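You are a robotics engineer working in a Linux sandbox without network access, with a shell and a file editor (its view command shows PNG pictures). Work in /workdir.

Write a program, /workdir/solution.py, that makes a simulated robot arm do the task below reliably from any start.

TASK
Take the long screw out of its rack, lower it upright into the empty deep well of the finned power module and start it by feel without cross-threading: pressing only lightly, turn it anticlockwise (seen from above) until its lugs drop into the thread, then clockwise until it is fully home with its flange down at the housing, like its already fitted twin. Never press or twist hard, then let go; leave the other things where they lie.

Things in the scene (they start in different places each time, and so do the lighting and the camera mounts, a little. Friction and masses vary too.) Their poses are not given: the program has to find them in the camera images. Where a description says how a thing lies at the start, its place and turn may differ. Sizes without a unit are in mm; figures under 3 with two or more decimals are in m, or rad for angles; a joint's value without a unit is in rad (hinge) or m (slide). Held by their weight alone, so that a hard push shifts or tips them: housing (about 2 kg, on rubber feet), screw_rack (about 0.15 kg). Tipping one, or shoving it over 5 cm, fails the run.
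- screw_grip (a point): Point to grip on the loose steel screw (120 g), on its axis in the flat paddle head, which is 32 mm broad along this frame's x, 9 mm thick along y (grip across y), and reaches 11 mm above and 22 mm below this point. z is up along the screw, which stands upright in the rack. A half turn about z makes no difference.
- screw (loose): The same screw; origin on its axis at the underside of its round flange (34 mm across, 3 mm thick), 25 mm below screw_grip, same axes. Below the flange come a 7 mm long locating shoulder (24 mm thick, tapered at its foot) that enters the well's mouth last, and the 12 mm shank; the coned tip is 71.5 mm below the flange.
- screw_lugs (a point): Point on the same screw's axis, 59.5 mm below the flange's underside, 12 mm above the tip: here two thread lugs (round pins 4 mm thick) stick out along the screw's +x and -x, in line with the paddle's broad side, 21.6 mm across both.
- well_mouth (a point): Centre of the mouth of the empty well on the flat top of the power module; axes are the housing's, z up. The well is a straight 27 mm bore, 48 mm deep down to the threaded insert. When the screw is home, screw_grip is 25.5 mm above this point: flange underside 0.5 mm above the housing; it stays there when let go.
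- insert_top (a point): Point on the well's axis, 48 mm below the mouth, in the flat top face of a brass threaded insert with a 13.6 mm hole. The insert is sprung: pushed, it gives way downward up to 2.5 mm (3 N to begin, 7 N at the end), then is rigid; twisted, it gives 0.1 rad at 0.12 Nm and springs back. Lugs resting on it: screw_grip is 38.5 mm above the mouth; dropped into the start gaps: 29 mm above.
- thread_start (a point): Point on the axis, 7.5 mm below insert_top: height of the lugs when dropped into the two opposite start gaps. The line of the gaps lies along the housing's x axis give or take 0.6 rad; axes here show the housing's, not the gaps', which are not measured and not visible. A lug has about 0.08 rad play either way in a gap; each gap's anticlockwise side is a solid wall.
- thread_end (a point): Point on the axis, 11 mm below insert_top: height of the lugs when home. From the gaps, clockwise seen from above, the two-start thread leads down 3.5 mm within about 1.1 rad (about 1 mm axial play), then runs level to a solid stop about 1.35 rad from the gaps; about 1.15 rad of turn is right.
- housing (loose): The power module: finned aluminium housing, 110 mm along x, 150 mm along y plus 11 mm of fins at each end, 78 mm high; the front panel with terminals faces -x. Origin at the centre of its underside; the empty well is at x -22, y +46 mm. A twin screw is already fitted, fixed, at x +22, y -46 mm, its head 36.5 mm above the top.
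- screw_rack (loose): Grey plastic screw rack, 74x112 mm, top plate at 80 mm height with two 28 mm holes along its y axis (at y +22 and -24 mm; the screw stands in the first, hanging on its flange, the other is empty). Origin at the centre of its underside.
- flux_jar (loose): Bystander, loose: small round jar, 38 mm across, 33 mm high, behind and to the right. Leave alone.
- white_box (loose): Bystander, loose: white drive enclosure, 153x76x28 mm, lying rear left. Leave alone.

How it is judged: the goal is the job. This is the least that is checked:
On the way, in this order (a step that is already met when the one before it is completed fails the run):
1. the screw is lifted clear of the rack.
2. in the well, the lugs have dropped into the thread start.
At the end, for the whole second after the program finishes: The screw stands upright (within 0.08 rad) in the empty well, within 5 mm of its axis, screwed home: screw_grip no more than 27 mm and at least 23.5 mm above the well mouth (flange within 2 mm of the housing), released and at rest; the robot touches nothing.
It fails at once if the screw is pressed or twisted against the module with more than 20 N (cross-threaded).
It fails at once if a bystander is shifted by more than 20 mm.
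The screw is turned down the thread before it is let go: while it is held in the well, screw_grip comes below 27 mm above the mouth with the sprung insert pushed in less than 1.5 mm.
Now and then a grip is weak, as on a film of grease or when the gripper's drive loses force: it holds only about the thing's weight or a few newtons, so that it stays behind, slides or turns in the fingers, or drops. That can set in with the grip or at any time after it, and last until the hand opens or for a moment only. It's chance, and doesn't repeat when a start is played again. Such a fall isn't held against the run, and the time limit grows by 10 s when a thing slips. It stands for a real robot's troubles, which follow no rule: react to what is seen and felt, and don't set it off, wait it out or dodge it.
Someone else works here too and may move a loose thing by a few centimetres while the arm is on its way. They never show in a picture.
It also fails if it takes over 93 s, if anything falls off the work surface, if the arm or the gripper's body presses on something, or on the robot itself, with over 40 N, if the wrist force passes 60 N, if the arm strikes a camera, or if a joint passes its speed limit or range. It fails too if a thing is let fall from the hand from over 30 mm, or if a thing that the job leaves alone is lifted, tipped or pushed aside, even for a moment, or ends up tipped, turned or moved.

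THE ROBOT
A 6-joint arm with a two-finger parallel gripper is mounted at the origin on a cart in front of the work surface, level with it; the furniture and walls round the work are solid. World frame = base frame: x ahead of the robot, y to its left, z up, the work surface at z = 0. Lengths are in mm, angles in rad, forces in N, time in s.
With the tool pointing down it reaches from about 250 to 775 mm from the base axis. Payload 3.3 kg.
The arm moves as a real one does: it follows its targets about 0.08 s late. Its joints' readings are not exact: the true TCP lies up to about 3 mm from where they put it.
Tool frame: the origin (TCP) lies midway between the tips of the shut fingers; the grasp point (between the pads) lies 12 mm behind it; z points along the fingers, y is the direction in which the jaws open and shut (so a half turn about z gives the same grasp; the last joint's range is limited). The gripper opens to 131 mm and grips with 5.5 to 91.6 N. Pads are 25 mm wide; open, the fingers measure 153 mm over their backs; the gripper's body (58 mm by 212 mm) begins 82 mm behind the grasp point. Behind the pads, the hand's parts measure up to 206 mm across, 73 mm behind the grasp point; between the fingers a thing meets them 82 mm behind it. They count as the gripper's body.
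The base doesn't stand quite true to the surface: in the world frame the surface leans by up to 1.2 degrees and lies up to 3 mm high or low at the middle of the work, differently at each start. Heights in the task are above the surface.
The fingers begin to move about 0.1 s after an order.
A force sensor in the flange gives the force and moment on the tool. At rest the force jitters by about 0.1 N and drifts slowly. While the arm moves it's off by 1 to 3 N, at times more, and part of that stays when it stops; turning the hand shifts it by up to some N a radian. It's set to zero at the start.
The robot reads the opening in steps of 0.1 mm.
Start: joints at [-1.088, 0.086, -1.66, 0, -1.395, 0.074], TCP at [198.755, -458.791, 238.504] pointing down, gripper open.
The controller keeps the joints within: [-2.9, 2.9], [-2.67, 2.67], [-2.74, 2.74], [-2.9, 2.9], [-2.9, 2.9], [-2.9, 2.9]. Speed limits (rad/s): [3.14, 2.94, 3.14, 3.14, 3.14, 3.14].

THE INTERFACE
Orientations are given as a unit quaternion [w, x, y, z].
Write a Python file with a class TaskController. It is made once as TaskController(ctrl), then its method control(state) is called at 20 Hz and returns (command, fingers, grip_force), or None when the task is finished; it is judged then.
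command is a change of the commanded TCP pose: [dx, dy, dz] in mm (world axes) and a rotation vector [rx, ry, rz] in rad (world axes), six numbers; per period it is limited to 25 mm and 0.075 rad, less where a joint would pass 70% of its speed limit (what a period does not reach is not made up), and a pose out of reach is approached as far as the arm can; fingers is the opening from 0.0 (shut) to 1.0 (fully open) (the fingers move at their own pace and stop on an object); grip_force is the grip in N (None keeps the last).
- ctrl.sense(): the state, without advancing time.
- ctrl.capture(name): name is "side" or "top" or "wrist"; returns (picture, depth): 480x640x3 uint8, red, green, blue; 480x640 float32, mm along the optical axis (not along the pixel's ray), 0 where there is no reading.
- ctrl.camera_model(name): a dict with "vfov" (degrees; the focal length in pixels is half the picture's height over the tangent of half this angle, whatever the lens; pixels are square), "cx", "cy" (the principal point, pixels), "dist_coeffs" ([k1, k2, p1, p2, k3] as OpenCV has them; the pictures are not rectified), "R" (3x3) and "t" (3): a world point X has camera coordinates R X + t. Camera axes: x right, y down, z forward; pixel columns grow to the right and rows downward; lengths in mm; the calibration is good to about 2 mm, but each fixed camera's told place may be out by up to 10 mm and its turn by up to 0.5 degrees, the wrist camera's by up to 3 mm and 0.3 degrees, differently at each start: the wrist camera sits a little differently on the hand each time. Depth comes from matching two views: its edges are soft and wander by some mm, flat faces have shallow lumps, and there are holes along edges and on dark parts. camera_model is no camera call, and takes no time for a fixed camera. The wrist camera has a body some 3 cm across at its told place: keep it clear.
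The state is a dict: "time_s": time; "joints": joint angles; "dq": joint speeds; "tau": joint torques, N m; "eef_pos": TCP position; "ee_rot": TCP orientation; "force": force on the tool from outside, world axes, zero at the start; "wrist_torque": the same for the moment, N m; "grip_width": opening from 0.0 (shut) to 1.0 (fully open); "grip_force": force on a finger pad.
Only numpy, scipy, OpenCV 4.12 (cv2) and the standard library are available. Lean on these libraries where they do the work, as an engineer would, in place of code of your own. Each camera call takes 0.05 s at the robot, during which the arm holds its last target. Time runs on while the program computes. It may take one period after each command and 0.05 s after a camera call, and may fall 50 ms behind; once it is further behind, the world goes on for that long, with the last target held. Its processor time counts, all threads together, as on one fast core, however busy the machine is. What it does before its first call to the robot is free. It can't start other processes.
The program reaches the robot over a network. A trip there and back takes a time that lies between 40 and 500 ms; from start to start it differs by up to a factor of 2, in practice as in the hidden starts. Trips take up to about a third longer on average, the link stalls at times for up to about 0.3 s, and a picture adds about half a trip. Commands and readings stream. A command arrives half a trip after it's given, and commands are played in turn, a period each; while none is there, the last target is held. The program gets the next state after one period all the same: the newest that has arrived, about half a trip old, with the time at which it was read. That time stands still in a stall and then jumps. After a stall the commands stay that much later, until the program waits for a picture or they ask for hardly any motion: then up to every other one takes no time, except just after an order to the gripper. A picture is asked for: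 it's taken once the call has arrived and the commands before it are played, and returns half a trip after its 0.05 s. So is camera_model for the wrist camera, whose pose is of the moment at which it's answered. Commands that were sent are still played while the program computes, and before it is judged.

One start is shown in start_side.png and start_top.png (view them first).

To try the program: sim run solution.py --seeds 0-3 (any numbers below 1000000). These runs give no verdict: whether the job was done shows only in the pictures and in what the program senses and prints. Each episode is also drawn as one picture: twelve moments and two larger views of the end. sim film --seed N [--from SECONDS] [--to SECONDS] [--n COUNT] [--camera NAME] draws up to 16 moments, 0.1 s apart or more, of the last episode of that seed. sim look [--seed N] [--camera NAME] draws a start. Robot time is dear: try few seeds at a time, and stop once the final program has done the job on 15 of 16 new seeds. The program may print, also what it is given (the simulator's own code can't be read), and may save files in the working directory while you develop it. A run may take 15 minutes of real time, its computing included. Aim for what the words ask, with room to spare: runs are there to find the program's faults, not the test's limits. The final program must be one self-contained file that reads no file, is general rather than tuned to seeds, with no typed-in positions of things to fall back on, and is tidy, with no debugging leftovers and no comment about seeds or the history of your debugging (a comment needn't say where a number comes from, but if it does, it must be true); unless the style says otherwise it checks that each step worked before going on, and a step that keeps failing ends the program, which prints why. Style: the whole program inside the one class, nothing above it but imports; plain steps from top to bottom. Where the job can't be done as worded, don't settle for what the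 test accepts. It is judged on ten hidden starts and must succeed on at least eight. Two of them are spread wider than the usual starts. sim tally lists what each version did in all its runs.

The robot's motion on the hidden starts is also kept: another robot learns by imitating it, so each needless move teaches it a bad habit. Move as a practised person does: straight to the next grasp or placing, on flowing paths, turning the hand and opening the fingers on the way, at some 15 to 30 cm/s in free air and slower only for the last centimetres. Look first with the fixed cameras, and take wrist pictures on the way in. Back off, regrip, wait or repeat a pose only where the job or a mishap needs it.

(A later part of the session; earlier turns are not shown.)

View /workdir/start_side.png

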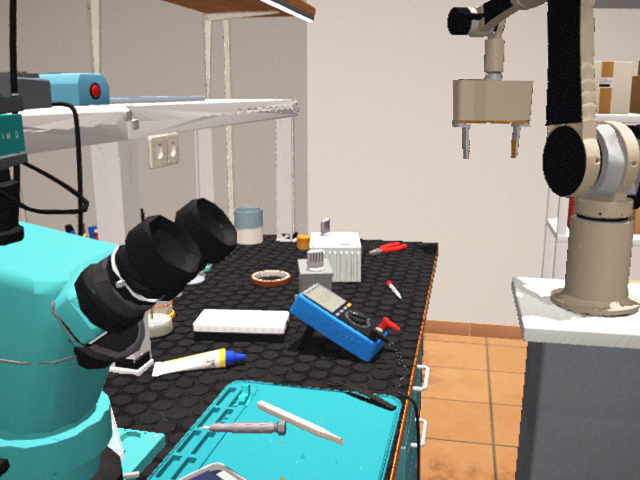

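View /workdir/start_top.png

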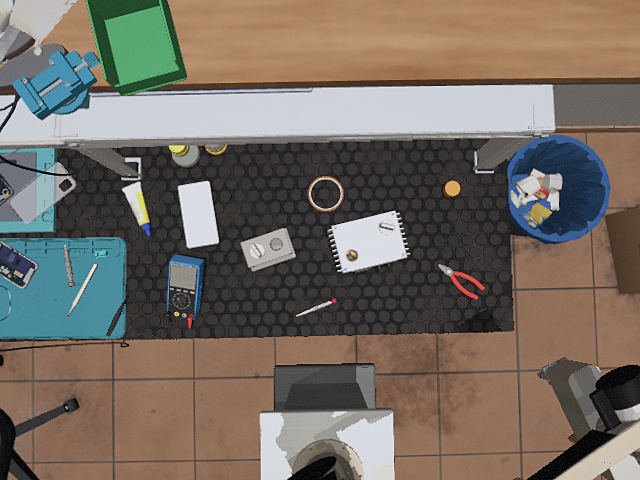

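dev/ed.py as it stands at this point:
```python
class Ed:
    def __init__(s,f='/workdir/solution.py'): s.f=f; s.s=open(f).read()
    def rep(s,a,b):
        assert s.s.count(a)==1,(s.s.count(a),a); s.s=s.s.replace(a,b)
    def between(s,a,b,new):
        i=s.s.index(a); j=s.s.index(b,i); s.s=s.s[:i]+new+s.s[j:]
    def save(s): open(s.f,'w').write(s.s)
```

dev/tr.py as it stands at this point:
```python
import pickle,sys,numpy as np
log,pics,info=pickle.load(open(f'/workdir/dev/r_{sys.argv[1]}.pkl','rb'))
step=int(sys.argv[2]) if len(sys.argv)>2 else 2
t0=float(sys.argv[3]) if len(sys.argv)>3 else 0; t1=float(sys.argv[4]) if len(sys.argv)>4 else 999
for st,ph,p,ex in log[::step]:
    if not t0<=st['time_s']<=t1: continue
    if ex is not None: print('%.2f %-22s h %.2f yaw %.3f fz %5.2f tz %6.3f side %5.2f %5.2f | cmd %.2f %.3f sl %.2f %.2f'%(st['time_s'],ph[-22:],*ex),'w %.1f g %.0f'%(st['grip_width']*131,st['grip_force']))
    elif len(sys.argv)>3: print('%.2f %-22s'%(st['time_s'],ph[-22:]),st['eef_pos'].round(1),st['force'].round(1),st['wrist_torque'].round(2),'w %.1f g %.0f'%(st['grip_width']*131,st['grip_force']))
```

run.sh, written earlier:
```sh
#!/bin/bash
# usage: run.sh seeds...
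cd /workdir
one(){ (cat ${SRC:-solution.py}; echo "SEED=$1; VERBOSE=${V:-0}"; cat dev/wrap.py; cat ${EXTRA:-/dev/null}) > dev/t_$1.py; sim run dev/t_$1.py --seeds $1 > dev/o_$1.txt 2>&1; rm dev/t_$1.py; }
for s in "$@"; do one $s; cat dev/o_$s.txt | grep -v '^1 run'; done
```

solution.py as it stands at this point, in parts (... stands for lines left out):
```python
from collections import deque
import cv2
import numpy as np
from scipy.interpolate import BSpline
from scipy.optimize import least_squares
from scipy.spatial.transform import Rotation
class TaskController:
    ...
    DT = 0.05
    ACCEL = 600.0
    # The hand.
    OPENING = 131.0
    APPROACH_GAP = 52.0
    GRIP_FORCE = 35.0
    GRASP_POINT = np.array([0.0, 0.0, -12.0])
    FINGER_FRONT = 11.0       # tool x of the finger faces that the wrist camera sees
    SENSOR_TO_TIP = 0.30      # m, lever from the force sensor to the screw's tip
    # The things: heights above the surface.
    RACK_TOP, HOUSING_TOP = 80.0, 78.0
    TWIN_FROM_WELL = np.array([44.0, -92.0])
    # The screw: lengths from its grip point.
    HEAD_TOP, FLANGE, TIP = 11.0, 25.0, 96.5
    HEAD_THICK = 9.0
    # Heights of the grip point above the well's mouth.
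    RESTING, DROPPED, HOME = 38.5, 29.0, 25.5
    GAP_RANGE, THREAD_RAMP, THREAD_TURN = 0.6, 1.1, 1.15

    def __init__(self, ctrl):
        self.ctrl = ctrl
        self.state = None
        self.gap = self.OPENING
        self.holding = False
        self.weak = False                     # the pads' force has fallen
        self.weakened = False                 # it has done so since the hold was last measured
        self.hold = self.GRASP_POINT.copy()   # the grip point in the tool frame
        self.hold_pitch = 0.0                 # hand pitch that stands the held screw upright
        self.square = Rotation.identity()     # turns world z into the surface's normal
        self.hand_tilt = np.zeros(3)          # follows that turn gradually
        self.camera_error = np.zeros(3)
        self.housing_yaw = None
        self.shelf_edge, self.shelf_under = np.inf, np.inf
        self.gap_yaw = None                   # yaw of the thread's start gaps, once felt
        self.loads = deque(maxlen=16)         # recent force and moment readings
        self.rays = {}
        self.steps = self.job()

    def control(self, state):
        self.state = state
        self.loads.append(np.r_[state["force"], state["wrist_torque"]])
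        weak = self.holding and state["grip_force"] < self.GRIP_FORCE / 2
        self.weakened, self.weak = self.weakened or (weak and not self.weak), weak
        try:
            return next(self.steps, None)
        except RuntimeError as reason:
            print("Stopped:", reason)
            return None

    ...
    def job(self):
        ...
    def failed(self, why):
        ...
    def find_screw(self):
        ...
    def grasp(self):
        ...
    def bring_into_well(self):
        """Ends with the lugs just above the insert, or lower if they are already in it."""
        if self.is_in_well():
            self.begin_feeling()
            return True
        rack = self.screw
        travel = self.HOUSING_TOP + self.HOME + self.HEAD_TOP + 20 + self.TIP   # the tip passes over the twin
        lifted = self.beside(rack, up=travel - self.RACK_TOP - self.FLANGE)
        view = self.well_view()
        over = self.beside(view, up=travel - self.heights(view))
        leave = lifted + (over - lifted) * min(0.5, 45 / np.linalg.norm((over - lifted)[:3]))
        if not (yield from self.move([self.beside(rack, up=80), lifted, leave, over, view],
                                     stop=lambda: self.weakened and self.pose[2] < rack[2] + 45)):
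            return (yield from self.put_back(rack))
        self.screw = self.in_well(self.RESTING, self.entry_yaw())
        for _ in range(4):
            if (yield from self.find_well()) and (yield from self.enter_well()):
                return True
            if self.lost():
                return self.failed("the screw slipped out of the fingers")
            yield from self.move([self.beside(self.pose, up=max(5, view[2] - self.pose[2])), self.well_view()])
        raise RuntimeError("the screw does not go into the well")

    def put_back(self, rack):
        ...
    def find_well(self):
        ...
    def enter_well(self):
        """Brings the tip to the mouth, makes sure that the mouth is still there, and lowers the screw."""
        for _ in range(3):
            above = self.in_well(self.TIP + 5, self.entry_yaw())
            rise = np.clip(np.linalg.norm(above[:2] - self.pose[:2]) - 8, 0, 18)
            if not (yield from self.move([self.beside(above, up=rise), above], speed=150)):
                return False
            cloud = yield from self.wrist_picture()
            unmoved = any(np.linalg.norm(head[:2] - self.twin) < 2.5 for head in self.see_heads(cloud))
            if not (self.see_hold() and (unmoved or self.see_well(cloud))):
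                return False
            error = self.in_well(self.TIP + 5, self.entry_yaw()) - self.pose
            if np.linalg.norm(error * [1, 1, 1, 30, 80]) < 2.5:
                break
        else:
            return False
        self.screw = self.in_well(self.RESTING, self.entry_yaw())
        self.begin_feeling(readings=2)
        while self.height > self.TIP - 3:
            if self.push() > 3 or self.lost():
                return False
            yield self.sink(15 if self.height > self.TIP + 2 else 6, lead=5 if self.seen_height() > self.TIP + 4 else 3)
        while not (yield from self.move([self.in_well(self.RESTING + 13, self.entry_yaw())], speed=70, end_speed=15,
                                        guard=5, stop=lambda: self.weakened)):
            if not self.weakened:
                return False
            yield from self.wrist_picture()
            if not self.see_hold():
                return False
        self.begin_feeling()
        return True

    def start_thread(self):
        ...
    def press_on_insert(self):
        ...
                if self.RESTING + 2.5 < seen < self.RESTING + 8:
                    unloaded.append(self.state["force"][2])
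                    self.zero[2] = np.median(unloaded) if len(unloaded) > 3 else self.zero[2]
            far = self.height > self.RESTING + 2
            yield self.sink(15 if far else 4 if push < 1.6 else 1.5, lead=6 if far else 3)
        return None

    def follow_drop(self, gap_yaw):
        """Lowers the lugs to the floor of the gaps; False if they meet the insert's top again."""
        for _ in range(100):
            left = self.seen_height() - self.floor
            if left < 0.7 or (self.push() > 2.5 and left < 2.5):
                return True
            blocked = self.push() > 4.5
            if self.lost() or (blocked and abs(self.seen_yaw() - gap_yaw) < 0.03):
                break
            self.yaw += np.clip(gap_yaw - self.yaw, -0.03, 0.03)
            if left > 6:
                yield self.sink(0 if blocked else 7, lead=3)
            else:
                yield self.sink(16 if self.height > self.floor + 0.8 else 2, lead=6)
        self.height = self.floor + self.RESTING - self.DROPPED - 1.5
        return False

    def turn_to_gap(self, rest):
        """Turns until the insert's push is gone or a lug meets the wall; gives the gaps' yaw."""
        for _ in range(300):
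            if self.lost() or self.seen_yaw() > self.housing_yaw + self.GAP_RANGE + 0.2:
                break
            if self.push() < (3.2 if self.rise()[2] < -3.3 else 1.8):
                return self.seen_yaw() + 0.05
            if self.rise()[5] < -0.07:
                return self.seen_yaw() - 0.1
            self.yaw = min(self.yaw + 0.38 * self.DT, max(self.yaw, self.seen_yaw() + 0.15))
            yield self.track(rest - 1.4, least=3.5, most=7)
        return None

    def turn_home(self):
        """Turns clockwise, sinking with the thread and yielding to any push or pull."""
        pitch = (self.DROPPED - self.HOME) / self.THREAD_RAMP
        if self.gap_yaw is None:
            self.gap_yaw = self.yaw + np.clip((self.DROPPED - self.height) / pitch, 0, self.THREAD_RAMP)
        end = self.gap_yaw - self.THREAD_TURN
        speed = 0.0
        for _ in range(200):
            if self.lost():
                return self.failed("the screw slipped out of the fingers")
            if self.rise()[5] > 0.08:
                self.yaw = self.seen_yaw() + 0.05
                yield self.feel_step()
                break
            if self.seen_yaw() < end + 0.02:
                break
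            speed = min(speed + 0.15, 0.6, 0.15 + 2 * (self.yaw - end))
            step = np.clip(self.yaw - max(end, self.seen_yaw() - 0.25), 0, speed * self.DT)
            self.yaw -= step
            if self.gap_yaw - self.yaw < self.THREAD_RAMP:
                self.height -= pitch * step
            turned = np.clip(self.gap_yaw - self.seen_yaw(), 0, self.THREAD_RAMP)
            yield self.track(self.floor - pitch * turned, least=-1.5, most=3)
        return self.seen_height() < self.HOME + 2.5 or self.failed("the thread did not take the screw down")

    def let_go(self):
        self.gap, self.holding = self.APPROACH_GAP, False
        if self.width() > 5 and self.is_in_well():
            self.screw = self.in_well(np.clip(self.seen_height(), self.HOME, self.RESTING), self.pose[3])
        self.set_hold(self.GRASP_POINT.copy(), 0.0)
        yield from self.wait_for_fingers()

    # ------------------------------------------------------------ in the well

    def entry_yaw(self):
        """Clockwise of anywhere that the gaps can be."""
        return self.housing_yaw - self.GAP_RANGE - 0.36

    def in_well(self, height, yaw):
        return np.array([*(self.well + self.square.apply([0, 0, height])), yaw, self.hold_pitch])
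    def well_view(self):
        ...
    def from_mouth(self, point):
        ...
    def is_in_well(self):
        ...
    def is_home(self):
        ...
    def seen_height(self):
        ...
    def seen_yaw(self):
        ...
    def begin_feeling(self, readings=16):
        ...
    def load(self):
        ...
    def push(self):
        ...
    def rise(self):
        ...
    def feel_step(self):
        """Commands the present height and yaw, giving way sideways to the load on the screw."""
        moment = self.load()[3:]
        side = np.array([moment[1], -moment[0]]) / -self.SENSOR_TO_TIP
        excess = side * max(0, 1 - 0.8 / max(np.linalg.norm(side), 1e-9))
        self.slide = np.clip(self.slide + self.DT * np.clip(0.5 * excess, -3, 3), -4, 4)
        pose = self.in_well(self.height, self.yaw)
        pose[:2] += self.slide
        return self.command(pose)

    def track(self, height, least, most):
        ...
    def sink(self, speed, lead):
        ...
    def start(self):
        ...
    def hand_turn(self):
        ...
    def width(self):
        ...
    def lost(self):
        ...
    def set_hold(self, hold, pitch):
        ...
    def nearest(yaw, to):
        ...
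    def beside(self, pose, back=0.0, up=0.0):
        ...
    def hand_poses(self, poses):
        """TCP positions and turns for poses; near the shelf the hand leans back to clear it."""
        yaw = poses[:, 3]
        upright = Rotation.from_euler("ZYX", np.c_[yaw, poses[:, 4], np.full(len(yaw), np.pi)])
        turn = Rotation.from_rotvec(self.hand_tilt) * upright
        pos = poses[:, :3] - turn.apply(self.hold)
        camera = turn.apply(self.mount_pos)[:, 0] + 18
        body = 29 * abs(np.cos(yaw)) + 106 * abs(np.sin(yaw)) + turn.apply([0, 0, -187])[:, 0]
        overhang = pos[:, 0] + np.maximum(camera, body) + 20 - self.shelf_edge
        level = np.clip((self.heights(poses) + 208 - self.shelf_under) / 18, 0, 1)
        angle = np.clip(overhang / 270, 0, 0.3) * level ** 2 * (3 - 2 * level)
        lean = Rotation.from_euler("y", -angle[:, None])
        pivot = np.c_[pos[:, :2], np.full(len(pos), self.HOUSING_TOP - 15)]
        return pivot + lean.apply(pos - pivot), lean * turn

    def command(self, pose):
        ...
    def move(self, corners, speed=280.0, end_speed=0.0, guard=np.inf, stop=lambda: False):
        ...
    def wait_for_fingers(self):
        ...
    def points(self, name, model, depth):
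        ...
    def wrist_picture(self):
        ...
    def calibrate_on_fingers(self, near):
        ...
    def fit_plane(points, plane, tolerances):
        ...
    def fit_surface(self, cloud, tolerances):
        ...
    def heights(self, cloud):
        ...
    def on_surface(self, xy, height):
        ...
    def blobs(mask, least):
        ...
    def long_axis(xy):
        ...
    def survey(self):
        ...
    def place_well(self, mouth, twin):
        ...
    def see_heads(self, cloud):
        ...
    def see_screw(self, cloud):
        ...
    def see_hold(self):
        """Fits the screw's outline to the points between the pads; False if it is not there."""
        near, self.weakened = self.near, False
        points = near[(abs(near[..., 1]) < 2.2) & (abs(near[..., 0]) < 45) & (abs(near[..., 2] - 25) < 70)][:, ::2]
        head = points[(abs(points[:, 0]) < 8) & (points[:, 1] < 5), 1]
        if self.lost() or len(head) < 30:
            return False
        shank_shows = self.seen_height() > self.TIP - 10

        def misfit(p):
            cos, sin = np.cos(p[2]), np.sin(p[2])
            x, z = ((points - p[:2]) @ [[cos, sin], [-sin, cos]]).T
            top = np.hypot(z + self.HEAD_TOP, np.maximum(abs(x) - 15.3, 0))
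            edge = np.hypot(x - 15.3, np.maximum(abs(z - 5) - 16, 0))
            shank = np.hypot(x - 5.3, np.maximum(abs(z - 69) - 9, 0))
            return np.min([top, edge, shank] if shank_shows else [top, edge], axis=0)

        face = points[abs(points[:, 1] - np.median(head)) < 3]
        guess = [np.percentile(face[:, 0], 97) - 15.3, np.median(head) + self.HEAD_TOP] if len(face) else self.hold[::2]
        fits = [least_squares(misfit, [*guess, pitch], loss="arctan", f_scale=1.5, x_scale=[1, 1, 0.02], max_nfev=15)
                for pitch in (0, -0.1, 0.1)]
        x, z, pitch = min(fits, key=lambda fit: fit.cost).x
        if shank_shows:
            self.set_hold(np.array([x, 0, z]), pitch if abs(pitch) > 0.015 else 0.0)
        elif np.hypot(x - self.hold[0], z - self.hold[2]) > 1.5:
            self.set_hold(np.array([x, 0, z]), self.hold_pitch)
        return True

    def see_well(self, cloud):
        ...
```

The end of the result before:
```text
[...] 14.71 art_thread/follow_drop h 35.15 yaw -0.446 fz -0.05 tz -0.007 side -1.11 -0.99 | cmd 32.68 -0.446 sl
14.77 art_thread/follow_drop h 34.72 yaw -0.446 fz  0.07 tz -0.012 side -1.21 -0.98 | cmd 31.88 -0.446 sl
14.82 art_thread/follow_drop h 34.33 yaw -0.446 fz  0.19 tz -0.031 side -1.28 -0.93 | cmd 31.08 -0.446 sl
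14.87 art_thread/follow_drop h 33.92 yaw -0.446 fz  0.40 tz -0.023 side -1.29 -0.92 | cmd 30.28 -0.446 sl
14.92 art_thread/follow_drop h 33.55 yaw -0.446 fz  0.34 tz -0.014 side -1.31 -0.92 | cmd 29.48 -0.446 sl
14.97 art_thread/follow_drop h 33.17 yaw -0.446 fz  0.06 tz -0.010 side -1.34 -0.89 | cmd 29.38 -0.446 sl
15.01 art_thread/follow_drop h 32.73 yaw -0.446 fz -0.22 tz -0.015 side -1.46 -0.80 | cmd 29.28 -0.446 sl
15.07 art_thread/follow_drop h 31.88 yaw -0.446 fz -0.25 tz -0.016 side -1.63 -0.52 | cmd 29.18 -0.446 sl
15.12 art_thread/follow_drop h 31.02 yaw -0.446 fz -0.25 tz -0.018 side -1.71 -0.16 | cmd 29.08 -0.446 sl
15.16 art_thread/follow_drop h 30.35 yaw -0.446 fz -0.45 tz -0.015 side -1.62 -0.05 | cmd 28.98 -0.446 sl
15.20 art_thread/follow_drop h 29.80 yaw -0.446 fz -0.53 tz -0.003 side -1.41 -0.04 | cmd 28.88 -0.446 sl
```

```bash
cd /workdir; cat > dev/edit7.py <<'E'
from ed import Ed
e=Ed()
e.rep("return self.seen_yaw() + 0.05\n","return self.seen_yaw() + 0.19     # the push goes as the lugs pass the gaps' near edge\n")
e.rep("return self.seen_yaw() - 0.1\n","return self.seen_yaw() - 0.18\n")
e.rep("self.housing_yaw + self.GAP_RANGE + 0.2:","self.housing_yaw + self.GAP_RANGE + 0.1:")
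e.rep("self.GAP_RANGE - 0.36","self.GAP_RANGE - 0.4")
e.rep("self.yaw += np.clip(gap_yaw - self.yaw, -0.03, 0.03)","self.yaw += np.clip(gap_yaw - self.yaw, -0.03, 0.02)")
e.rep('''        pitch = (self.DROPPED - self.HOME) / self.THREAD_RAMP
''','''        descent = self.DROPPED - self.HOME - 0.3      # within the thread's play, the flange stays clear
        lead = descent / self.THREAD_RAMP
''')
e.rep("self.height) / pitch, 0,","self.height) / lead, 0,")
e.rep("                self.height -= pitch * step\n","                self.height -= lead * step\n            self.height = max(self.height, self.floor - descent - 0.7)\n")
e.rep("self.floor - pitch * turned","self.floor - lead * turned")
e.save()
E
cd dev; python3 edit7.py; cd ..;  dev/run.sh 40 12 23 16 44 45 | grep -v -e drawn -e printed | sed 's/(forces.*limit)//'; python3 dev/tr.py 23 3 | grep -e follow -e turn_home | cut -c1-105;  python3 dev/tr.py 44 3 | grep -e follow -e turn_home | cut -c1-105
```

```text
seed 40: ran (19.89 s, 0.1 s of it while the program computed)
  peaks : {'wrist_N': 2.74, 'joint_speed': 0.43}
    Done: the screw is home.
    end h-floor 0.41 fz -0.0 gap -0.57 | final h 25.3 hold [ -0.63 -11.69   0.  ] maxq6 2.48 npics 6
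seed 12: ran (20.92 s, 0.1 s of it while the program computed)
  peaks : {'wrist_N': 3.34, 'joint_speed': 0.26}
    Done: the screw is home.
    end h-floor 0.41 fz -0.1 gap -0.31 | final h 25.2 hold [ -0.25 -11.99   0.  ] maxq6 2.31 npics 6
seed 23: ran (24.35 s, 0.21 s of it while the program computed)
  peaks : {'wrist_N': 2.78, 'joint_speed': 0.21}; upsets: ['housing was moved 27 mm at 2.1 s']
    Done: the screw is home.
    end h-floor 0.18 fz 0.2 gap -0.07 | final h 25.2 hold [  0.25 -12.45   0.  ] maxq6 1.55 npics 6
seed 16: ran (21.23 s, 0.1 s of it while the program computed)
  peaks : {'wrist_N': 3.6, 'joint_speed': 0.26}; upsets: ['housing was moved 20 mm at 5.9 s']
    Done: the screw is home.
    end h-floor 0.30 fz 0.1 gap 0.23 | final h 25.2 hold [ -0.68 -11.28   0.  ] maxq6 1.52 npics 6
seed 44: ran (24.27 s, 0.22 s of it while the program computed)
  peaks : {'wrist_N': 3.57, 'joint_speed': 0.19}
    Done: the screw is home.
    end h-floor -0.00 fz 0.3 gap 0.51 | final h 25.4 hold [ -0.95 -12.21   0.  ] maxq6 1.04 npics 6
seed 45: ran (22.67 s, 0.11 s of it while the program computed)
  peaks : {'wrist_N': 2.88, 'joint_speed': 0.29}
    Done: the screw is home.
    end h-floor 0.10 fz -0.2 gap 0.02 | final h 25.3 hold [ -0.79 -11.51   0.  ] maxq6 0.93 npics 6
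17.52 art_thread/follow_drop h 37.00 yaw -0.263 fz  1.48 tz  0.061 side -0.32 -1.11 | cmd 36.69 -0.163 sl
17.68 art_thread/follow_drop h 36.85 yaw -0.206 fz  1.10 tz  0.027 side -0.03 -0.84 | cmd 35.64 -0.103 sl
17.82 art_thread/follow_drop h 36.60 yaw -0.150 fz  0.75 tz  0.018 side -0.10 -0.49 | cmd 34.59 -0.073 sl
17.86 art_thread/follow_drop h 36.33 yaw -0.134 fz -0.01 tz  0.020 side -0.01 -0.45 | cmd 33.54 -0.073 sl
18.13 art_thread/follow_drop h 34.87 yaw -0.073 fz  0.49 tz -0.006 side -0.15 -0.58 | cmd 31.14 -0.073 sl
18.28 art_thread/follow_drop h 34.50 yaw -0.073 fz  0.38 tz -0.002 side -0.73 -1.13 | cmd 30.14 -0.073 sl
18.43 art_thread/follow_drop h 32.70 yaw -0.073 fz  0.41 tz -0.010 side -0.83 -1.41 | cmd 29.84 -0.073 sl
19.00 turn_home              h 30.03 yaw -0.073 fz  0.13 tz -0.005 side -1.22 -1.35 | cmd 29.44 -0.118 sl
19.15 turn_home              h 30.02 yaw -0.085 fz  0.42 tz  0.002 side -0.96 -1.15 | cmd 29.10 -0.208 sl
19.30 turn_home              h 29.73 yaw -0.152 fz  0.69 tz  0.001 side -0.75 -0.96 | cmd 28.77 -0.298 sl
19.46 turn_home              h 29.58 yaw -0.243 fz -0.36 tz -0.013 side -0.64 -0.73 | cmd 28.43 -0.388 sl
19.59 turn_home              h 29.48 yaw -0.321 fz  0.34 tz -0.023 side -0.66 -0.59 | cmd 28.07 -0.478 sl
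19.75 turn_home              h 29.14 yaw -0.416 fz  1.28 tz -0.021 side -0.65 -0.35 | cmd 27.71 -0.568 sl
19.90 turn_home              h 28.90 yaw -0.506 fz  2.13 tz -0.025 side -0.81 -0.13 | cmd 27.34 -0.658 sl
20.06 turn_home              h 28.45 yaw -0.601 fz  1.29 tz -0.035 side -0.57 -0.08 | cmd 27.00 -0.748 sl
20.20 turn_home              h 28.13 yaw -0.686 fz  2.22 tz -0.032 side -0.57 -0.28 | cmd 26.68 -0.838 sl
20.34 turn_home              h 27.72 yaw -0.771 fz  1.22 tz -0.041 side -0.42 -0.16 | cmd 26.38 -0.928 sl
20.50 turn_home              h 27.35 yaw -0.866 fz  1.58 tz -0.034 side -0.20 -0.04 | cmd 26.11 -1.018 sl
20.64 turn_home              h 27.07 yaw -0.951 fz  0.89 tz -0.023 side  0.02 -0.02 | cmd 25.89 -1.094 sl
20.79 turn_home              h 26.78 yaw -1.039 fz  0.56 tz -0.027 side  0.11 -0.03 | cmd 25.74 -1.149 sl
20.95 turn_home              h 26.53 yaw -1.112 fz  0.87 tz -0.031 side  0.14 -0.01 | cmd 25.75 -1.189 sl
21.10 turn_home              h 26.42 yaw -1.163 fz  0.35 tz -0.038 side  0.15  0.02 | cmd 25.76 -1.219 sl
21.25 turn_home              h 26.32 yaw -1.200 fz  0.17 tz -0.028 side  0.19 -0.00 | cmd 25.77 -1.223 sl
17.69 art_thread/follow_drop h 36.55 yaw 0.360 fz  0.47 tz  0.039 side  0.49 -2.77 | cmd 36.21 0.447 sl -
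17.84 art_thread/follow_drop h 36.36 yaw 0.419 fz -0.10 tz  0.003 side  0.33 -2.86 | cmd 35.16 0.507 sl -
17.99 art_thread/follow_drop h 35.88 yaw 0.479 fz  0.62 tz -0.017 side -0.11 -2.91 | cmd 34.11 0.512 sl -
18.14 art_thread/follow_drop h 34.84 yaw 0.511 fz  0.19 tz -0.021 side -0.14 -2.78 | cmd 32.16 0.512 sl -
18.29 art_thread/follow_drop h 33.70 yaw 0.514 fz  0.47 tz -0.015 side -0.36 -2.94 | cmd 29.76 0.512 sl -
18.43 art_thread/follow_drop h 31.43 yaw 0.514 fz  0.30 tz -0.018 side -0.53 -3.29 | cmd 29.46 0.512 sl -
18.59 turn_home              h 29.69 yaw 0.513 fz  0.00 tz  0.006 side  0.21 -1.95 | cmd 29.31 0.505 sl -
18.93 turn_home              h 29.67 yaw 0.511 fz -0.01 tz  0.012 side  0.30 -1.13 | cmd 29.04 0.437 sl -
19.07 turn_home              h 29.65 yaw 0.466 fz -0.74 tz  0.019 side  0.04 -0.90 | cmd 28.69 0.347 sl -
19.23 turn_home              h 29.38 yaw 0.375 fz -0.45 tz  0.019 side -0.21 -0.57 | cmd 28.32 0.257 sl -
19.37 turn_home              h 29.09 yaw 0.290 fz  0.98 tz  0.001 side -0.41 -0.40 | cmd 27.98 0.167 sl -
19.43 turn_home              h 29.03 yaw 0.250 fz  1.59 tz -0.011 side -0.57 -0.26 | cmd 27.62 0.077 sl -
19.68 turn_home              h 28.75 yaw 0.167 fz  1.49 tz -0.002 side -0.60 -0.47 | cmd 27.26 -0.013 sl 
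19.82 turn_home              h 28.35 yaw 0.094 fz  1.49 tz -0.014 side -0.28 -0.40 | cmd 26.93 -0.103 sl 
19.98 turn_home              h 27.97 yaw 0.004 fz  2.03 tz -0.005 side -0.20 -0.10 | cmd 26.63 -0.193 sl 
20.12 turn_home              h 27.68 yaw -0.081 fz  1.97 tz -0.013 side -0.16 -0.26 | cmd 26.34 -0.283 sl
20.27 turn_home              h 27.34 yaw -0.171 fz  1.39 tz -0.003 side -0.14 -0.13 | cmd 26.07 -0.373 sl
20.43 turn_home              h 26.99 yaw -0.266 fz  1.15 tz -0.007 side -0.02 -0.07 | cmd 25.82 -0.461 sl
20.57 turn_home              h 26.63 yaw -0.351 fz  1.21 tz -0.001 side -0.02 -0.01 | cmd 25.64 -0.529 sl
20.73 turn_home              h 26.33 yaw -0.444 fz  0.70 tz -0.022 side  0.01 -0.01 | cmd 25.52 -0.579 sl
20.88 turn_home              h 25.99 yaw -0.517 fz  0.32 tz -0.019 side  0.01  0.06 | cmd 25.57 -0.615 sl
21.02 turn_home              h 25.79 yaw -0.570 fz -0.62 tz -0.023 side  0.03  0.05 | cmd 25.64 -0.638 sl
21.17 turn_home              h 25.79 yaw -0.607 fz  0.26 tz -0.018 side  0.01  0.02 | cmd 25.69 -0.638 sl
```

```bash
cd /workdir; cat > dev/edit8.py <<'E'
from ed import Ed
e=Ed()
i=e.s.index("    def follow_drop"); j=e.s.index("    def turn_to_gap"); k=e.s.index("    def turn_home")
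e.s=e.s[:i]+e.s[j:k]+e.s[i:j]+e.s[k:]
e.between("    def __init__","    def control",'''    def __init__(self, ctrl):
        self.ctrl = ctrl
        self.state = None
        self.loads = deque(maxlen=16)         # recent force and moment readings
        self.mishap = None
        # The hand.
        self.gap = self.OPENING               # the opening that is asked for
        self.holding = False
        self.weak = False                     # the pads' force has fallen
        self.weakened = False                 # it has done so since the hold was last measured
        self.hold = self.GRASP_POINT.copy()   # the grip point in the tool frame
        self.hold_pitch = 0.0                 # hand pitch that stands the held screw upright
        self.hand_tilt = np.zeros(3)          # follows self.square gradually
        # What the cameras find.
        self.rays = {}
        self.camera_error = np.zeros(3)
        self.surface = np.zeros(3)            # a, b, c of the work surface z = a x + b y + c
        self.square = Rotation.identity()     # turns world z into the surface's normal
        self.shelf_edge = self.shelf_under = np.inf
        self.screw = self.well = self.twin = self.housing_yaw = None
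        # What is felt: the start gaps' yaw, and the grip point's height with the lugs on their floor.
        self.gap_yaw = self.floor = None
        self.steps = self.job()

''')
e.rep('''    # ------------------------------------------------------------ in the well
''','''    # ------------------------------------------------------------------ feeling
''')
e.rep('''        camera = turn.apply(self.mount_pos)[:, 0] + 18
        body = 29 * abs(np.cos(yaw)) + 106 * abs(np.sin(yaw)) + turn.apply([0, 0, -187])[:, 0]
        overhang = pos[:, 0] + np.maximum(camera, body) + 20 - self.shelf_edge
        level = np.clip((self.heights(poses) + 208 - self.shelf_under) / 18, 0, 1)
''','''        camera = turn.apply(self.mount_pos)[:, 0] + self.CAMERA_RADIUS
        body = abs(np.c_[np.cos(yaw), np.sin(yaw)]) @ self.BODY_HALF + turn.apply([0, 0, -self.BODY_TOP])[:, 0]
        overhang = pos[:, 0] + np.maximum(camera, body) + self.SHELF_MARGIN - self.shelf_edge
        level = np.clip((self.heights(poses) + self.BODY_TOP + self.SHELF_MARGIN - self.shelf_under) / 18, 0, 1)
''')
e.rep('''    FINGER_FRONT = 11.0 ''','''    BODY_HALF, BODY_TOP = np.array([29.0, 106.0]), 188.0
    CAMERA_RADIUS = 18.0
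    SHELF_MARGIN = 20.0
    FINGER_FRONT = 11.0 ''')
e.rep('''    # The things: heights above the surface.
''','''    # The rack and the housing.
''')
e.rep('''    GAP_RANGE, THREAD''','''    # Angles of the thread.
    GAP_RANGE, THREAD''')
e.rep("    HEAD_THICK = 9.0\n","    HEAD_THICK = 9.0\n    HEAD_EDGE, SHANK_EDGE = 15.3, 5.3   # half widths as the soft depth picture shows them\n")
e.s=e.s.replace("- 15.3","- self.HEAD_EDGE").replace("x - 5.3","x - self.SHANK_EDGE")
e.rep('''        face = points[abs(points[:, 1] - np.median(head)) < 3]
        guess = [np.percentile(face[:, 0], 97) - self.HEAD_EDGE, np.median(head) + self.HEAD_TOP] if len(face) else self.hold[::2]
''','''        level = np.sort(head)[len(head) // 2]
        front = np.percentile(points[abs(points[:, 1] - level) < 3, 0], 97)
        guess = [front - self.HEAD_EDGE, level + self.HEAD_TOP]
''')
e.rep('''        if self.is_in_well():
            self.begin_feeling()''','''        if self.is_in_well():
            self.begin_feeling()''')
e.rep('"""Ends with the lugs just above the insert, or lower if they are already in it."""','"""Lifts the screw out of the rack, carries it over and lowers it to just above the insert."""')
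e.rep('''            yield self.sink(15 if self.height > self.TIP + 2 else 6, lead=5 if self.seen_height() > self.TIP + 4 else 3)
''','''            lead = 5 if self.seen_height() > self.TIP + 4 else 3
            yield self.sink(15 if self.height > self.TIP + 2 else 6, lead)
''')
e.rep('''        lead = descent / self.THREAD_RAMP''','''        slope = descent / self.THREAD_RAMP''')
e.rep("self.height) / lead, 0,","self.height) / slope, 0,"); e.rep("lead * step","slope * step"); e.rep("lead * turned","slope * turned")
e.rep("side = np.array([moment[1], -moment[0]]) / -self.SENSOR_TO_TIP","side = np.array([-moment[1], moment[0]]) / self.SENSOR_TO_TIP")
e.save()
E
cd dev; python3 edit8.py; cd ..; awk 'length>120{print FILENAME": "FNR}' solution.py; sed -n '/- feeling/,/def hand_poses/p' solution.py
EXTRA=dev/inj.py dev/run.sh 130 131 132 135 | grep -v -e drawn -e printed | sed 's/(forces.*limit)//'; EXTRA=dev/inj2.py dev/run.sh 41 | grep -v -e drawn -e printed | sed 's/(forces.*limit)//'
python3 - <<'E'
import pickle,numpy as np
log,_,_=pickle.load(open('dev/r_45.pkl','rb')); T=np.array([l[0]['time_s'] for l in log]); P=np.array([l[0]['eef_pos'] for l in log])
t=np.arange(0,13,.2); Q=np.array([np.interp(t,T,P[:,i]) for i in range(3)]).T
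print((np.linalg.norm(np.diff(Q,axis=0),axis=1)/.2).round().astype(int).tolist())
E
```

```text
    # ------------------------------------------------------------------ feeling

    def entry_yaw(self):
        """Clockwise of anywhere that the gaps can be."""
        return self.housing_yaw - self.GAP_RANGE - 0.4

    def in_well(self, height, yaw):
        return np.array([*(self.well + self.square.apply([0, 0, height])), yaw, self.hold_pitch])

    def well_view(self):
        return self.beside(self.in_well(self.TIP + 28, self.entry_yaw()), back=22)

    def from_mouth(self, point):
        return self.square.inv().apply(point[:3] - self.well)

    def is_in_well(self):
        return np.linalg.norm(self.from_mouth(self.screw)[:2]) < 1

    def is_home(self):
        return self.is_in_well() and abs(self.from_mouth(self.screw)[2] - self.HOME) < 1.4

    def seen_height(self):
        return self.from_mouth(self.state["eef_pos"] + self.hand_turn().apply(self.hold))[2]

    def seen_yaw(self):
        y = (self.square.inv() * self.hand_turn()).apply([0, 1, 0])
        return self.nearest(np.arctan2(y[0], -y[1]), self.pose[3])

    def begin_feeling(self, readings=16):
        self.zero = np.median(list(self.loads)[-readings:], axis=0)
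        self.height, self.yaw = self.from_mouth(self.pose)[2], self.pose[3]
        self.slide = np.zeros(2)

    def load(self):
        return np.mean(list(self.loads)[-2:], axis=0) - self.zero

    def push(self):
        return self.load()[2]

    def rise(self):
        """The change in load over the last half second; the sensor's zero wanders as the hand turns."""
        loads = np.array(self.loads)
        return loads[-2:].mean(axis=0) - np.median(loads[:8], axis=0)

    def feel_step(self):
        """Commands the present height and yaw, giving way sideways to the load on the screw."""
        moment = self.load()[3:]
        side = np.array([-moment[1], moment[0]]) / self.SENSOR_TO_TIP
        excess = side * max(0, 1 - 0.8 / max(np.linalg.norm(side), 1e-9))
        self.slide = np.clip(self.slide + self.DT * np.clip(0.5 * excess, -3, 3), -4, 4)
        pose = self.in_well(self.height, self.yaw)
        pose[:2] += self.slide
        return self.command(pose)

    def track(self, height, least, most):
        """A step that brings the measured height to `height`, unless the push leaves its bounds."""
        excess = self.push() - np.clip(self.push(), least, most)
        low = np.clip(height - self.seen_height(), -1.5, 1.5)
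        self.height += self.DT * (0.5 * excess + (1.3 * low if low * excess >= 0 else 0))
        return self.feel_step()

    def sink(self, speed, lead):
        """A step down, never further than `lead` ahead of the last reading, which may be late."""
        self.height = max(self.height - speed * self.DT, min(self.height, self.seen_height() - lead))
        return self.feel_step()

    # ------------------------------------------------------------------ moving

    def start(self):
        self.sent_pos, self.sent_turn = self.state["eef_pos"].copy(), self.hand_turn()
        x = self.sent_turn.apply([1, 0, 0])
        self.pose = np.array([*(self.sent_pos + self.sent_turn.apply(self.hold)), np.arctan2(x[1], x[0]), 0])
        self.wrist = self.ctrl.camera_model("wrist")
        self.mount_turn = self.sent_turn.inv().as_matrix() @ self.wrist["R"].T
        self.mount_pos = self.sent_turn.inv().apply(-self.wrist["R"].T @ self.wrist["t"] - self.sent_pos)

    def hand_turn(self):
        return Rotation.from_quat(np.roll(self.state["ee_rot"], -1))

    def width(self):
        return self.state["grip_width"] * self.OPENING

    def lost(self):
        return self.holding and self.width() < self.HEAD_THICK - 3

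    def set_hold(self, hold, pitch):
        self.pose[:3] += self.sent_turn.apply(hold - self.hold)
        self.hold, self.hold_pitch = hold, pitch

    @staticmethod
    def nearest(yaw, to):
        """The yaw changed by half turns to lie nearest to another."""
        return to + (yaw - to + np.pi / 2) % np.pi - np.pi / 2

    def beside(self, pose, back=0.0, up=0.0):
        """The pose raised, and drawn back from the wrist camera's side."""
        return pose + [*self.square.apply([-back * np.cos(pose[3]), -back * np.sin(pose[3]), up]), 0, 0]

    def hand_poses(self, poses):
seed 130: ran (26.72 s, 0.16 s of it while the program computed)
  peaks : {'wrist_N': 4.6, 'joint_speed': 0.42}; upsets: ['housing was moved 34 mm at 6.3 s']
      inject lower 10.85
      11.05 WEAK start_thread/press_on_insert 5.4 [472. 162. 120.]
      13.84 weak-end let_go/wait_for_fingers 0.0 [473. 162. 101.]
    Trying again: the insert was not felt
    Done: the screw is home.
    end h-floor 0.27 fz 1.0 gap -0.30 | final h 25.1 hold [  0. -12.   0.] maxq6 1.95 npics 7
seed 131: ran (21.51 s, 0.16 s of it while the program computed)
  peaks : {'wrist_N': 3.36, 'joint_speed': 0.21}
      inject search 14.5083
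      14.76 WEAK start_thread/turn_to_gap 8.9 [ 445. -179.  102.]
      18.43 weak-end let_go/wait_for_fingers 0.1 [ 444. -179.   91.]
    Done: the screw is home.
    end h-floor 0.27 fz 1.0 gap -0.63 | final h 25.4 hold [ -0.97 -11.69   0.  ] maxq6 1.73 npics 6
seed 132: ran (22.07 s, 0.21 s of it while the program computed)
  peaks : {'wrist_N': 3.25, 'joint_speed': 0.37}
      inject home 17.525
      17.73 WEAK turn_home 11.0 [574.  93.  97.]
      19.18 weak-end let_go/wait_for_fingers 0.1 [574.  93.  94.]
    Done: the screw is home.
    end h-floor 0.31 fz 1.9 gap 0.57 | final h 25.3 hold [ -0.91 -11.88   0.  ] maxq6 1.01 npics 6
seed 135: ran (32.77 s, 0.07 s of it while the program computed)
  peaks : {'wrist_N': 3.22, 'joint_speed': 0.23}
      5.75 WEAK bring_into_well/move 6 [513. 190.  86.]
      6.47 weak-end bring_into_well/put_back/move 34.9 [512. 189.  98.]
    Trying again: the screw slipped in the fingers
      9.88 WEAK bring_into_well/move 16.4 [511. 190.  85.]
      10.75 weak-end let_go/wait_for_fingers 14.9 [513. 190.  96.]
    Trying again: the screw slipped in the fingers
    Done: the screw is home.
    end h-floor 0.10 fz -0.1 gap 0.46 | final h 25.3 hold [  0.39 -12.04   0.  ] maxq6 1.07 npics 10
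seed 41: ran (30.34 s, 0.16 s of it while the program computed)
  peaks : {'wrist_N': 8.45, 'joint_speed': 0.21}; upsets: ['housing was moved 15 mm at 7.5 s']
    Trying again: the screw sits askew in the fingers
    Done: the screw is home.
    end h-floor 0.62 fz 4.2 gap -0.17 | final h 25.2 hold [  0. -12.   0.] maxq6 0.90 npics 7
[0, 0, 0, 23, 118, 206, 233, 232, 232, 232, 232, 231, 231, 229, 231, 224, 174, 110, 28, 12, 11, 75, 144, 96, 20, 0, 0, 0, 52, 193, 217, 129, 91, 107, 106, 106, 107, 101, 79, 69, 44, 4, 3, 10, 66, 53, 3, 4, 15, 6, 6, 6, 3, 9, 54, 73, 54, 19, 6, 15, 18, 15, 13, 3]
```

```bash
cd /workdir; cat > dev/edit9.py <<'E'
from ed import Ed
e=Ed()
e.rep('''        if not (yield from self.move([self.beside(rack, up=80), lifted, leave, over, view],
                                     stop=lambda: self.weakened and self.pose[2] < rack[2] + 45)):
''','''        way = np.array([self.beside(rack, up=40), self.beside(rack, up=80), lifted, leave, over, view])
        along = np.r_[0, np.cumsum(np.linalg.norm(np.diff(way[:, :3], axis=0), axis=1))]
        way[:, 3] = np.interp(along, [0, along[-1]], [rack[3], view[3]])        # the hand turns all the way
        if not (yield from self.move(way, stop=lambda: self.weakened and self.pose[2] < rack[2] + 45)):
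''')
e.save()
E
cd dev; python3 edit9.py; cd ..; sim run solution.py --seeds 1000-1007 | sed 's/(forces.*limit)//' | grep -v printed
```

```text
seed 1000: ran (22.74 s, 0.05 s of it while the program computed)
  peaks : {'wrist_N': 5.69, 'joint_speed': 0.26}; upsets: ['housing was moved 30 mm at 5.7 s']
    Done: the screw is home.
seed 1001: ran (21.02 s, 0.05 s of it while the program computed)
  peaks : {'wrist_N': 3.94, 'joint_speed': 0.19}; upsets: ['housing was moved 31 mm at 2.1 s']
    Done: the screw is home.
seed 1002: ran (22.63 s, 0.06 s of it while the program computed)
  peaks : {'wrist_N': 3.06, 'joint_speed': 0.3}
    Done: the screw is home.
seed 1003: ran (22.98 s, 0.05 s of it while the program computed)
  peaks : {'wrist_N': 3.8, 'joint_speed': 0.2}; upsets: ['housing was moved 34 mm at 1.6 s']
    Done: the screw is home.
seed 1004: ran (21.25 s, 0.05 s of it while the program computed)
  peaks : {'wrist_N': 3.74, 'joint_speed': 0.27}; upsets: ['housing was moved 32 mm at 7.0 s']
    Done: the screw is home.
seed 1005: ran (23.16 s, 0.05 s of it while the program computed)
  peaks : {'wrist_N': 2.89, 'joint_speed': 0.2}
    Done: the screw is home.
seed 1006: ran (22.94 s)
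  peaks : {'wrist_N': 3.86, 'joint_speed': 0.23}; upsets: ['housing was moved 27 mm at 6.6 s']
    Done: the screw is home.
seed 1007: ran (22.02 s, 0.05 s of it while the program computed)
  peaks : {'wrist_N': 3.2, 'joint_speed': 0.37}; upsets: ['housing was moved 19 mm at 6.2 s']
    Done: the screw is home.
seed 1000 drawn, picture: /workdir/pics/film_96_1000.png
seed 1001 drawn, picture: /workdir/pics/film_96_1001.png
seed 1002 drawn, picture: /workdir/pics/film_96_1002.png
seed 1003 drawn, picture: /workdir/pics/film_96_1003.png
seed 1004 drawn, picture: /workdir/pics/film_96_1004.png
seed 1005 drawn, picture: /workdir/pics/film_96_1005.png
seed 1006 drawn, picture: /workdir/pics/film_96_1006.png
seed 1007 drawn, picture: /workdir/pics/film_96_1007.png
8 run
```

```bash
cd /workdir; sim run solution.py --seeds 1008-1015 | sed 's/(forces.*limit)//' | grep -v -e printed -e drawn
python3 - <<'E'
import cv2,glob,numpy as np
ims=[]
for s in range(1000,1016):
    im=cv2.imread(sorted(glob.glob(f'pics/film_*_{s}.png'))[-1]); t=cv2.resize(im[675:1125],(800,300),interpolation=cv2.INTER_AREA)
    a=np.hstack([im[730:1000,130:480],cv2.resize(im[790:1010,700:1080],(466,270))]); cv2.putText(a,str(s),(5,20),0,.7,(0,255,255),2); ims.append(cv2.resize(a,None,fx=.8,fy=.8,interpolation=cv2.INTER_AREA))
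ims+= [ims[0]*0]*2
cv2.imwrite('dev/a.png',np.vstack([np.hstack(ims[i:i+3]) for i in range(0,18,3)]))
E
```

View /workdir/dev/a.png

```text
seed 1008: ran (22.54 s)
  peaks : {'wrist_N': 3.34, 'joint_speed': 0.22}; upsets: ['housing was moved 19 mm at 1.7 s']
    Done: the screw is home.
seed 1009: ran (23.34 s)
  peaks : {'wrist_N': 3.47, 'joint_speed': 0.28}; upsets: ['housing was moved 32 mm at 2.4 s']
    Done: the screw is home.
seed 1010: ran (22.94 s)
  peaks : {'wrist_N': 4.87, 'joint_speed': 0.24}
    Done: the screw is home.
seed 1011: ran (23.5 s)
  peaks : {'wrist_N': 2.94, 'joint_speed': 0.42}; upsets: ['housing was moved 32 mm at 4.3 s']
    Done: the screw is home.
seed 1012: ran (23.52 s, 0.05 s of it while the program computed)
  peaks : {'wrist_N': 3.08, 'joint_speed': 0.2}
    Done: the screw is home.
seed 1013: ran (25.02 s)
  peaks : {'wrist_N': 3.36, 'joint_speed': 0.29}; upsets: ['housing was moved 30 mm at 8.4 s']
    Done: the screw is home.
seed 1014: ran (26.01 s)
  peaks : {'wrist_N': 3.08, 'joint_speed': 0.37}
    Trying again: the screw slipped in the fingers
    Done: the screw is home.
seed 1015: ran (23.63 s, 0.1 s of it while the program computed)
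  peaks : {'wrist_N': 3.03, 'joint_speed': 0.39}; upsets: ['housing was moved 29 mm at 7.3 s']
    Done: the screw is home.
8 run
```

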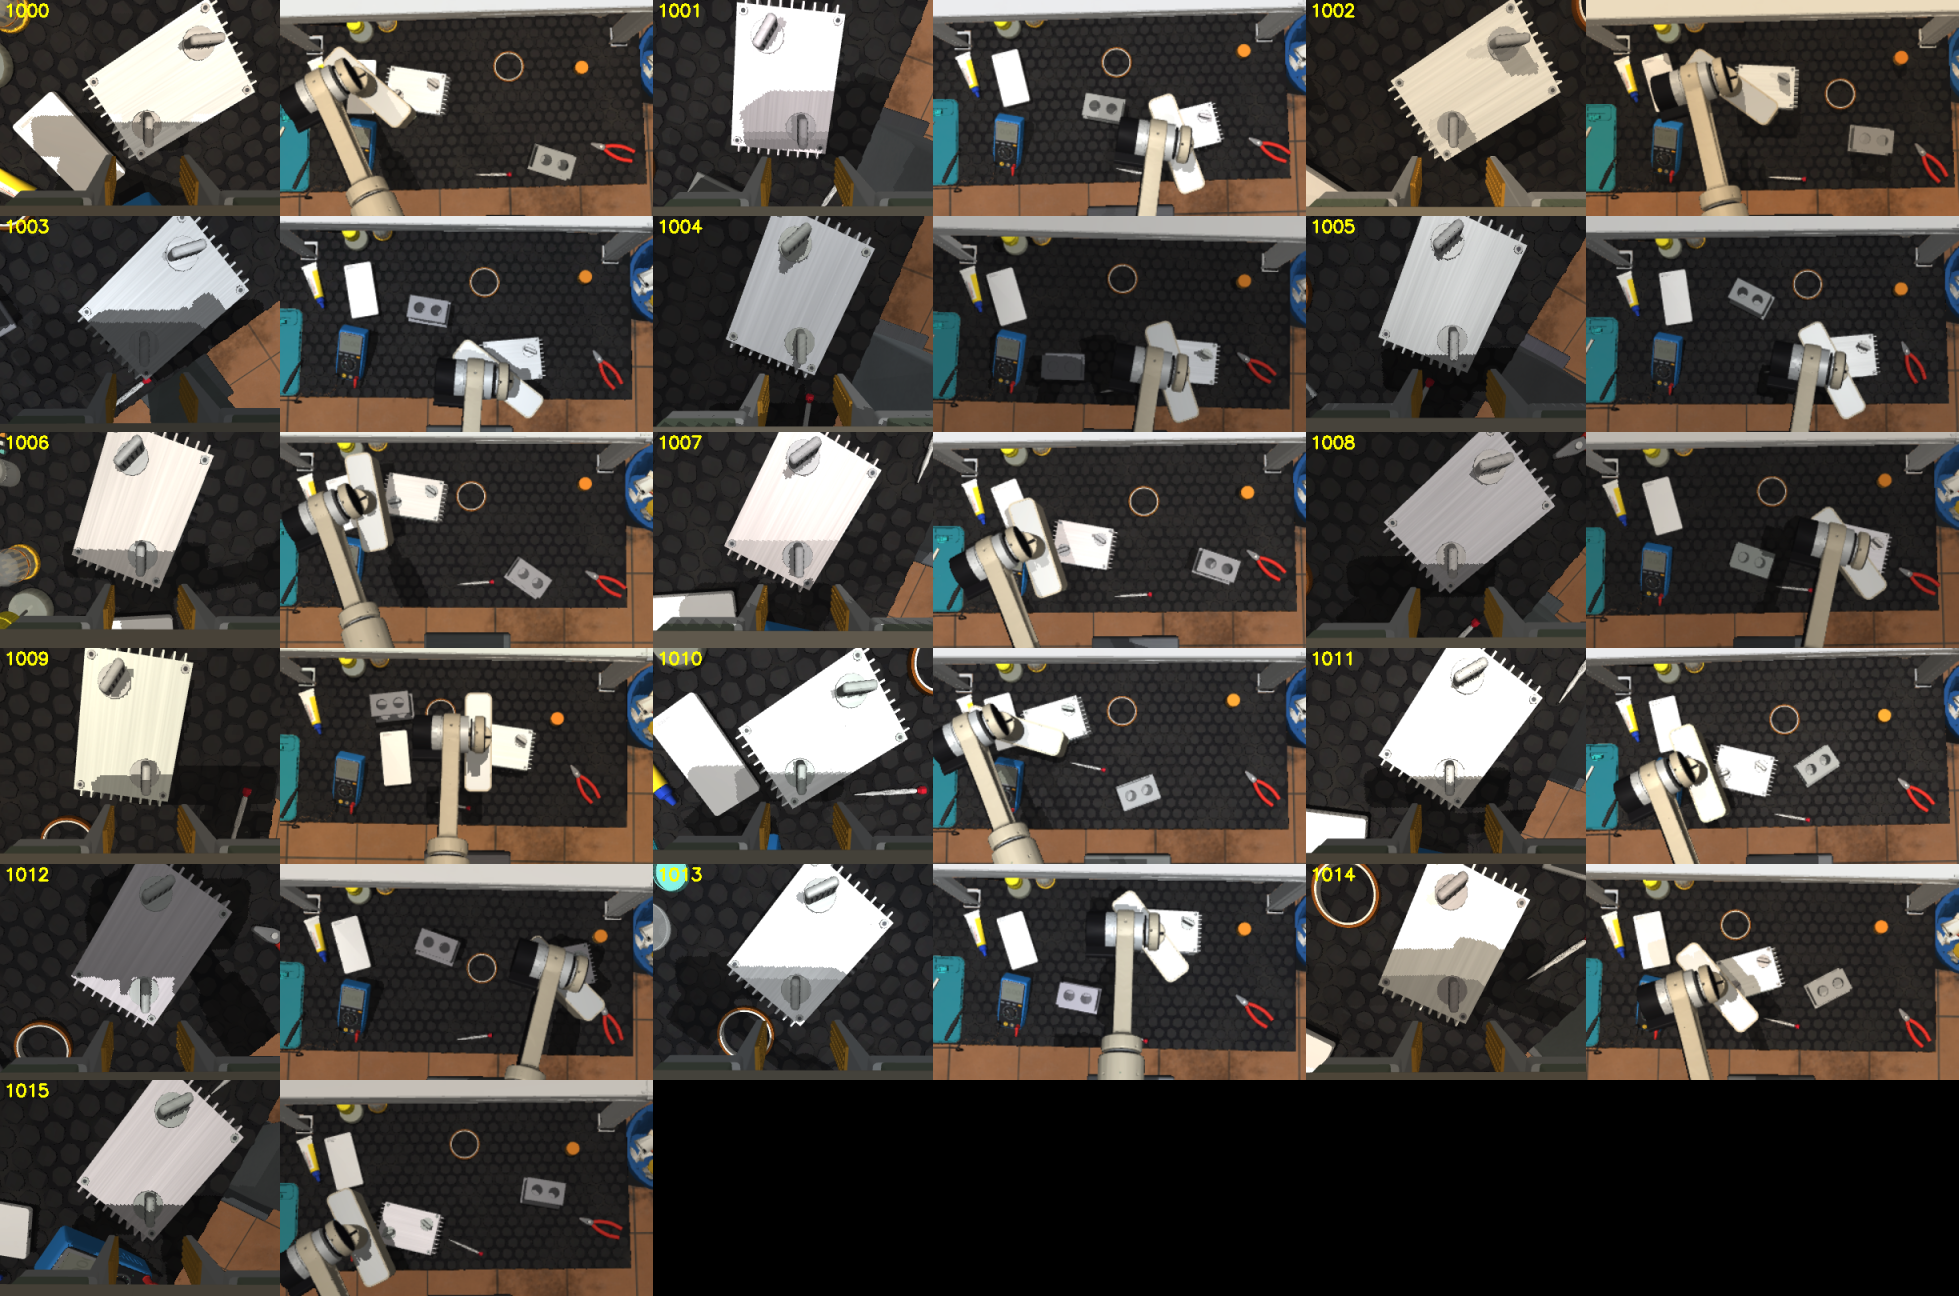

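```bash
cd /workdir; grep -n -i -e 'print(' -e seed -e 'open(' solution.py; wc -l solution.py; head -48 solution.py; sim tally | tail -6 | cut -c1-220; rm -rf __pycache__
```

```text
74:            print("Stopped:", reason)
93:                    print("Done: the screw is home.")
96:            print("Trying again:", self.mishap)
696 solution.py
from collections import deque

import cv2
import numpy as np
from scipy.interpolate import BSpline
from scipy.optimize import least_squares
from scipy.spatial.transform import Rotation


class TaskController:
    """Takes the screw from its rack, starts it in the well by feel and turns it home.

    The job is a generator that yields one command a period. A pose is
    [x, y, z, yaw, pitch] of the screw's grip point (of the grasp point while the hand is
    empty), with the hand square to the work surface. Units are mm, rad, N and s.
    """

    DT = 0.05
    ACCEL = 600.0
    # The hand.
    OPENING = 131.0
    APPROACH_GAP = 52.0
    GRIP_FORCE = 35.0
    GRASP_POINT = np.array([0.0, 0.0, -12.0])
    BODY_HALF, BODY_TOP = np.array([29.0, 106.0]), 188.0
    CAMERA_RADIUS = 18.0
    SHELF_MARGIN = 20.0
    FINGER_FRONT = 11.0       # tool x of the finger faces that the wrist camera sees
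    SENSOR_TO_TIP = 0.30      # m, lever from the force sensor to the screw's tip
    # The rack and the housing.
    RACK_TOP, HOUSING_TOP = 80.0, 78.0
    TWIN_FROM_WELL = np.array([44.0, -92.0])
    # The screw: lengths from its grip point.
    HEAD_TOP, FLANGE, TIP = 11.0, 25.0, 96.5
    HEAD_THICK = 9.0
    HEAD_EDGE, SHANK_EDGE = 15.3, 5.3   # half widths as the soft depth picture shows them
    # Heights of the grip point above the well's mouth.
    RESTING, DROPPED, HOME = 38.5, 29.0, 25.5
    # Angles of the thread.
    GAP_RANGE, THREAD_RAMP, THREAD_TURN = 0.6, 1.1, 1.15

    def __init__(self, ctrl):
        self.ctrl = ctrl
        self.state = None
        self.loads = deque(maxlen=16)         # recent force and moment readings
        self.mishap = None
        # The hand.
        self.gap = self.OPENING               # the opening that is asked for
version 55, dev/t_130.py: 1 runs, on seeds 130; peak wrist force 5 N, highest fall 1 mm, largest shift of a thing to be left alone 1 mm
version 56, dev/t_131.py: 1 runs, on seeds 131; peak wrist force 3 N, highest fall 1 mm, largest shift of a thing to be left alone 1 mm
version 57, dev/t_132.py: 1 runs, on seeds 132; peak wrist force 3 N, highest fall 0 mm, largest shift of a thing to be left alone 0 mm
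version 58, dev/t_135.py: 1 runs, on seeds 135; peak wrist force 3 N, highest fall 0 mm, largest shift of a thing to be left alone 2 mm
version 59, dev/t_41.py: 1 runs, on seeds 41; peak wrist force 8 N, highest fall 0 mm, largest shift of a thing to be left alone 1 mm
version 60, solution.py as it stands: 16 runs, on seeds 1000-1015; peak wrist force 6 N, highest fall 0 mm, largest shift of a thing to be left alone 2 mm
```

```bash
cd /workdir; sim tally | cut -c1-230 | awk '{print}' | grep -E -v 'alone [012] mm' | head -30; sim tally | grep -E 'fall ([2-9]|[0-9]{2,}) mm' | cut -c1-200
```

```text
versions 1-48: 77 runs
```

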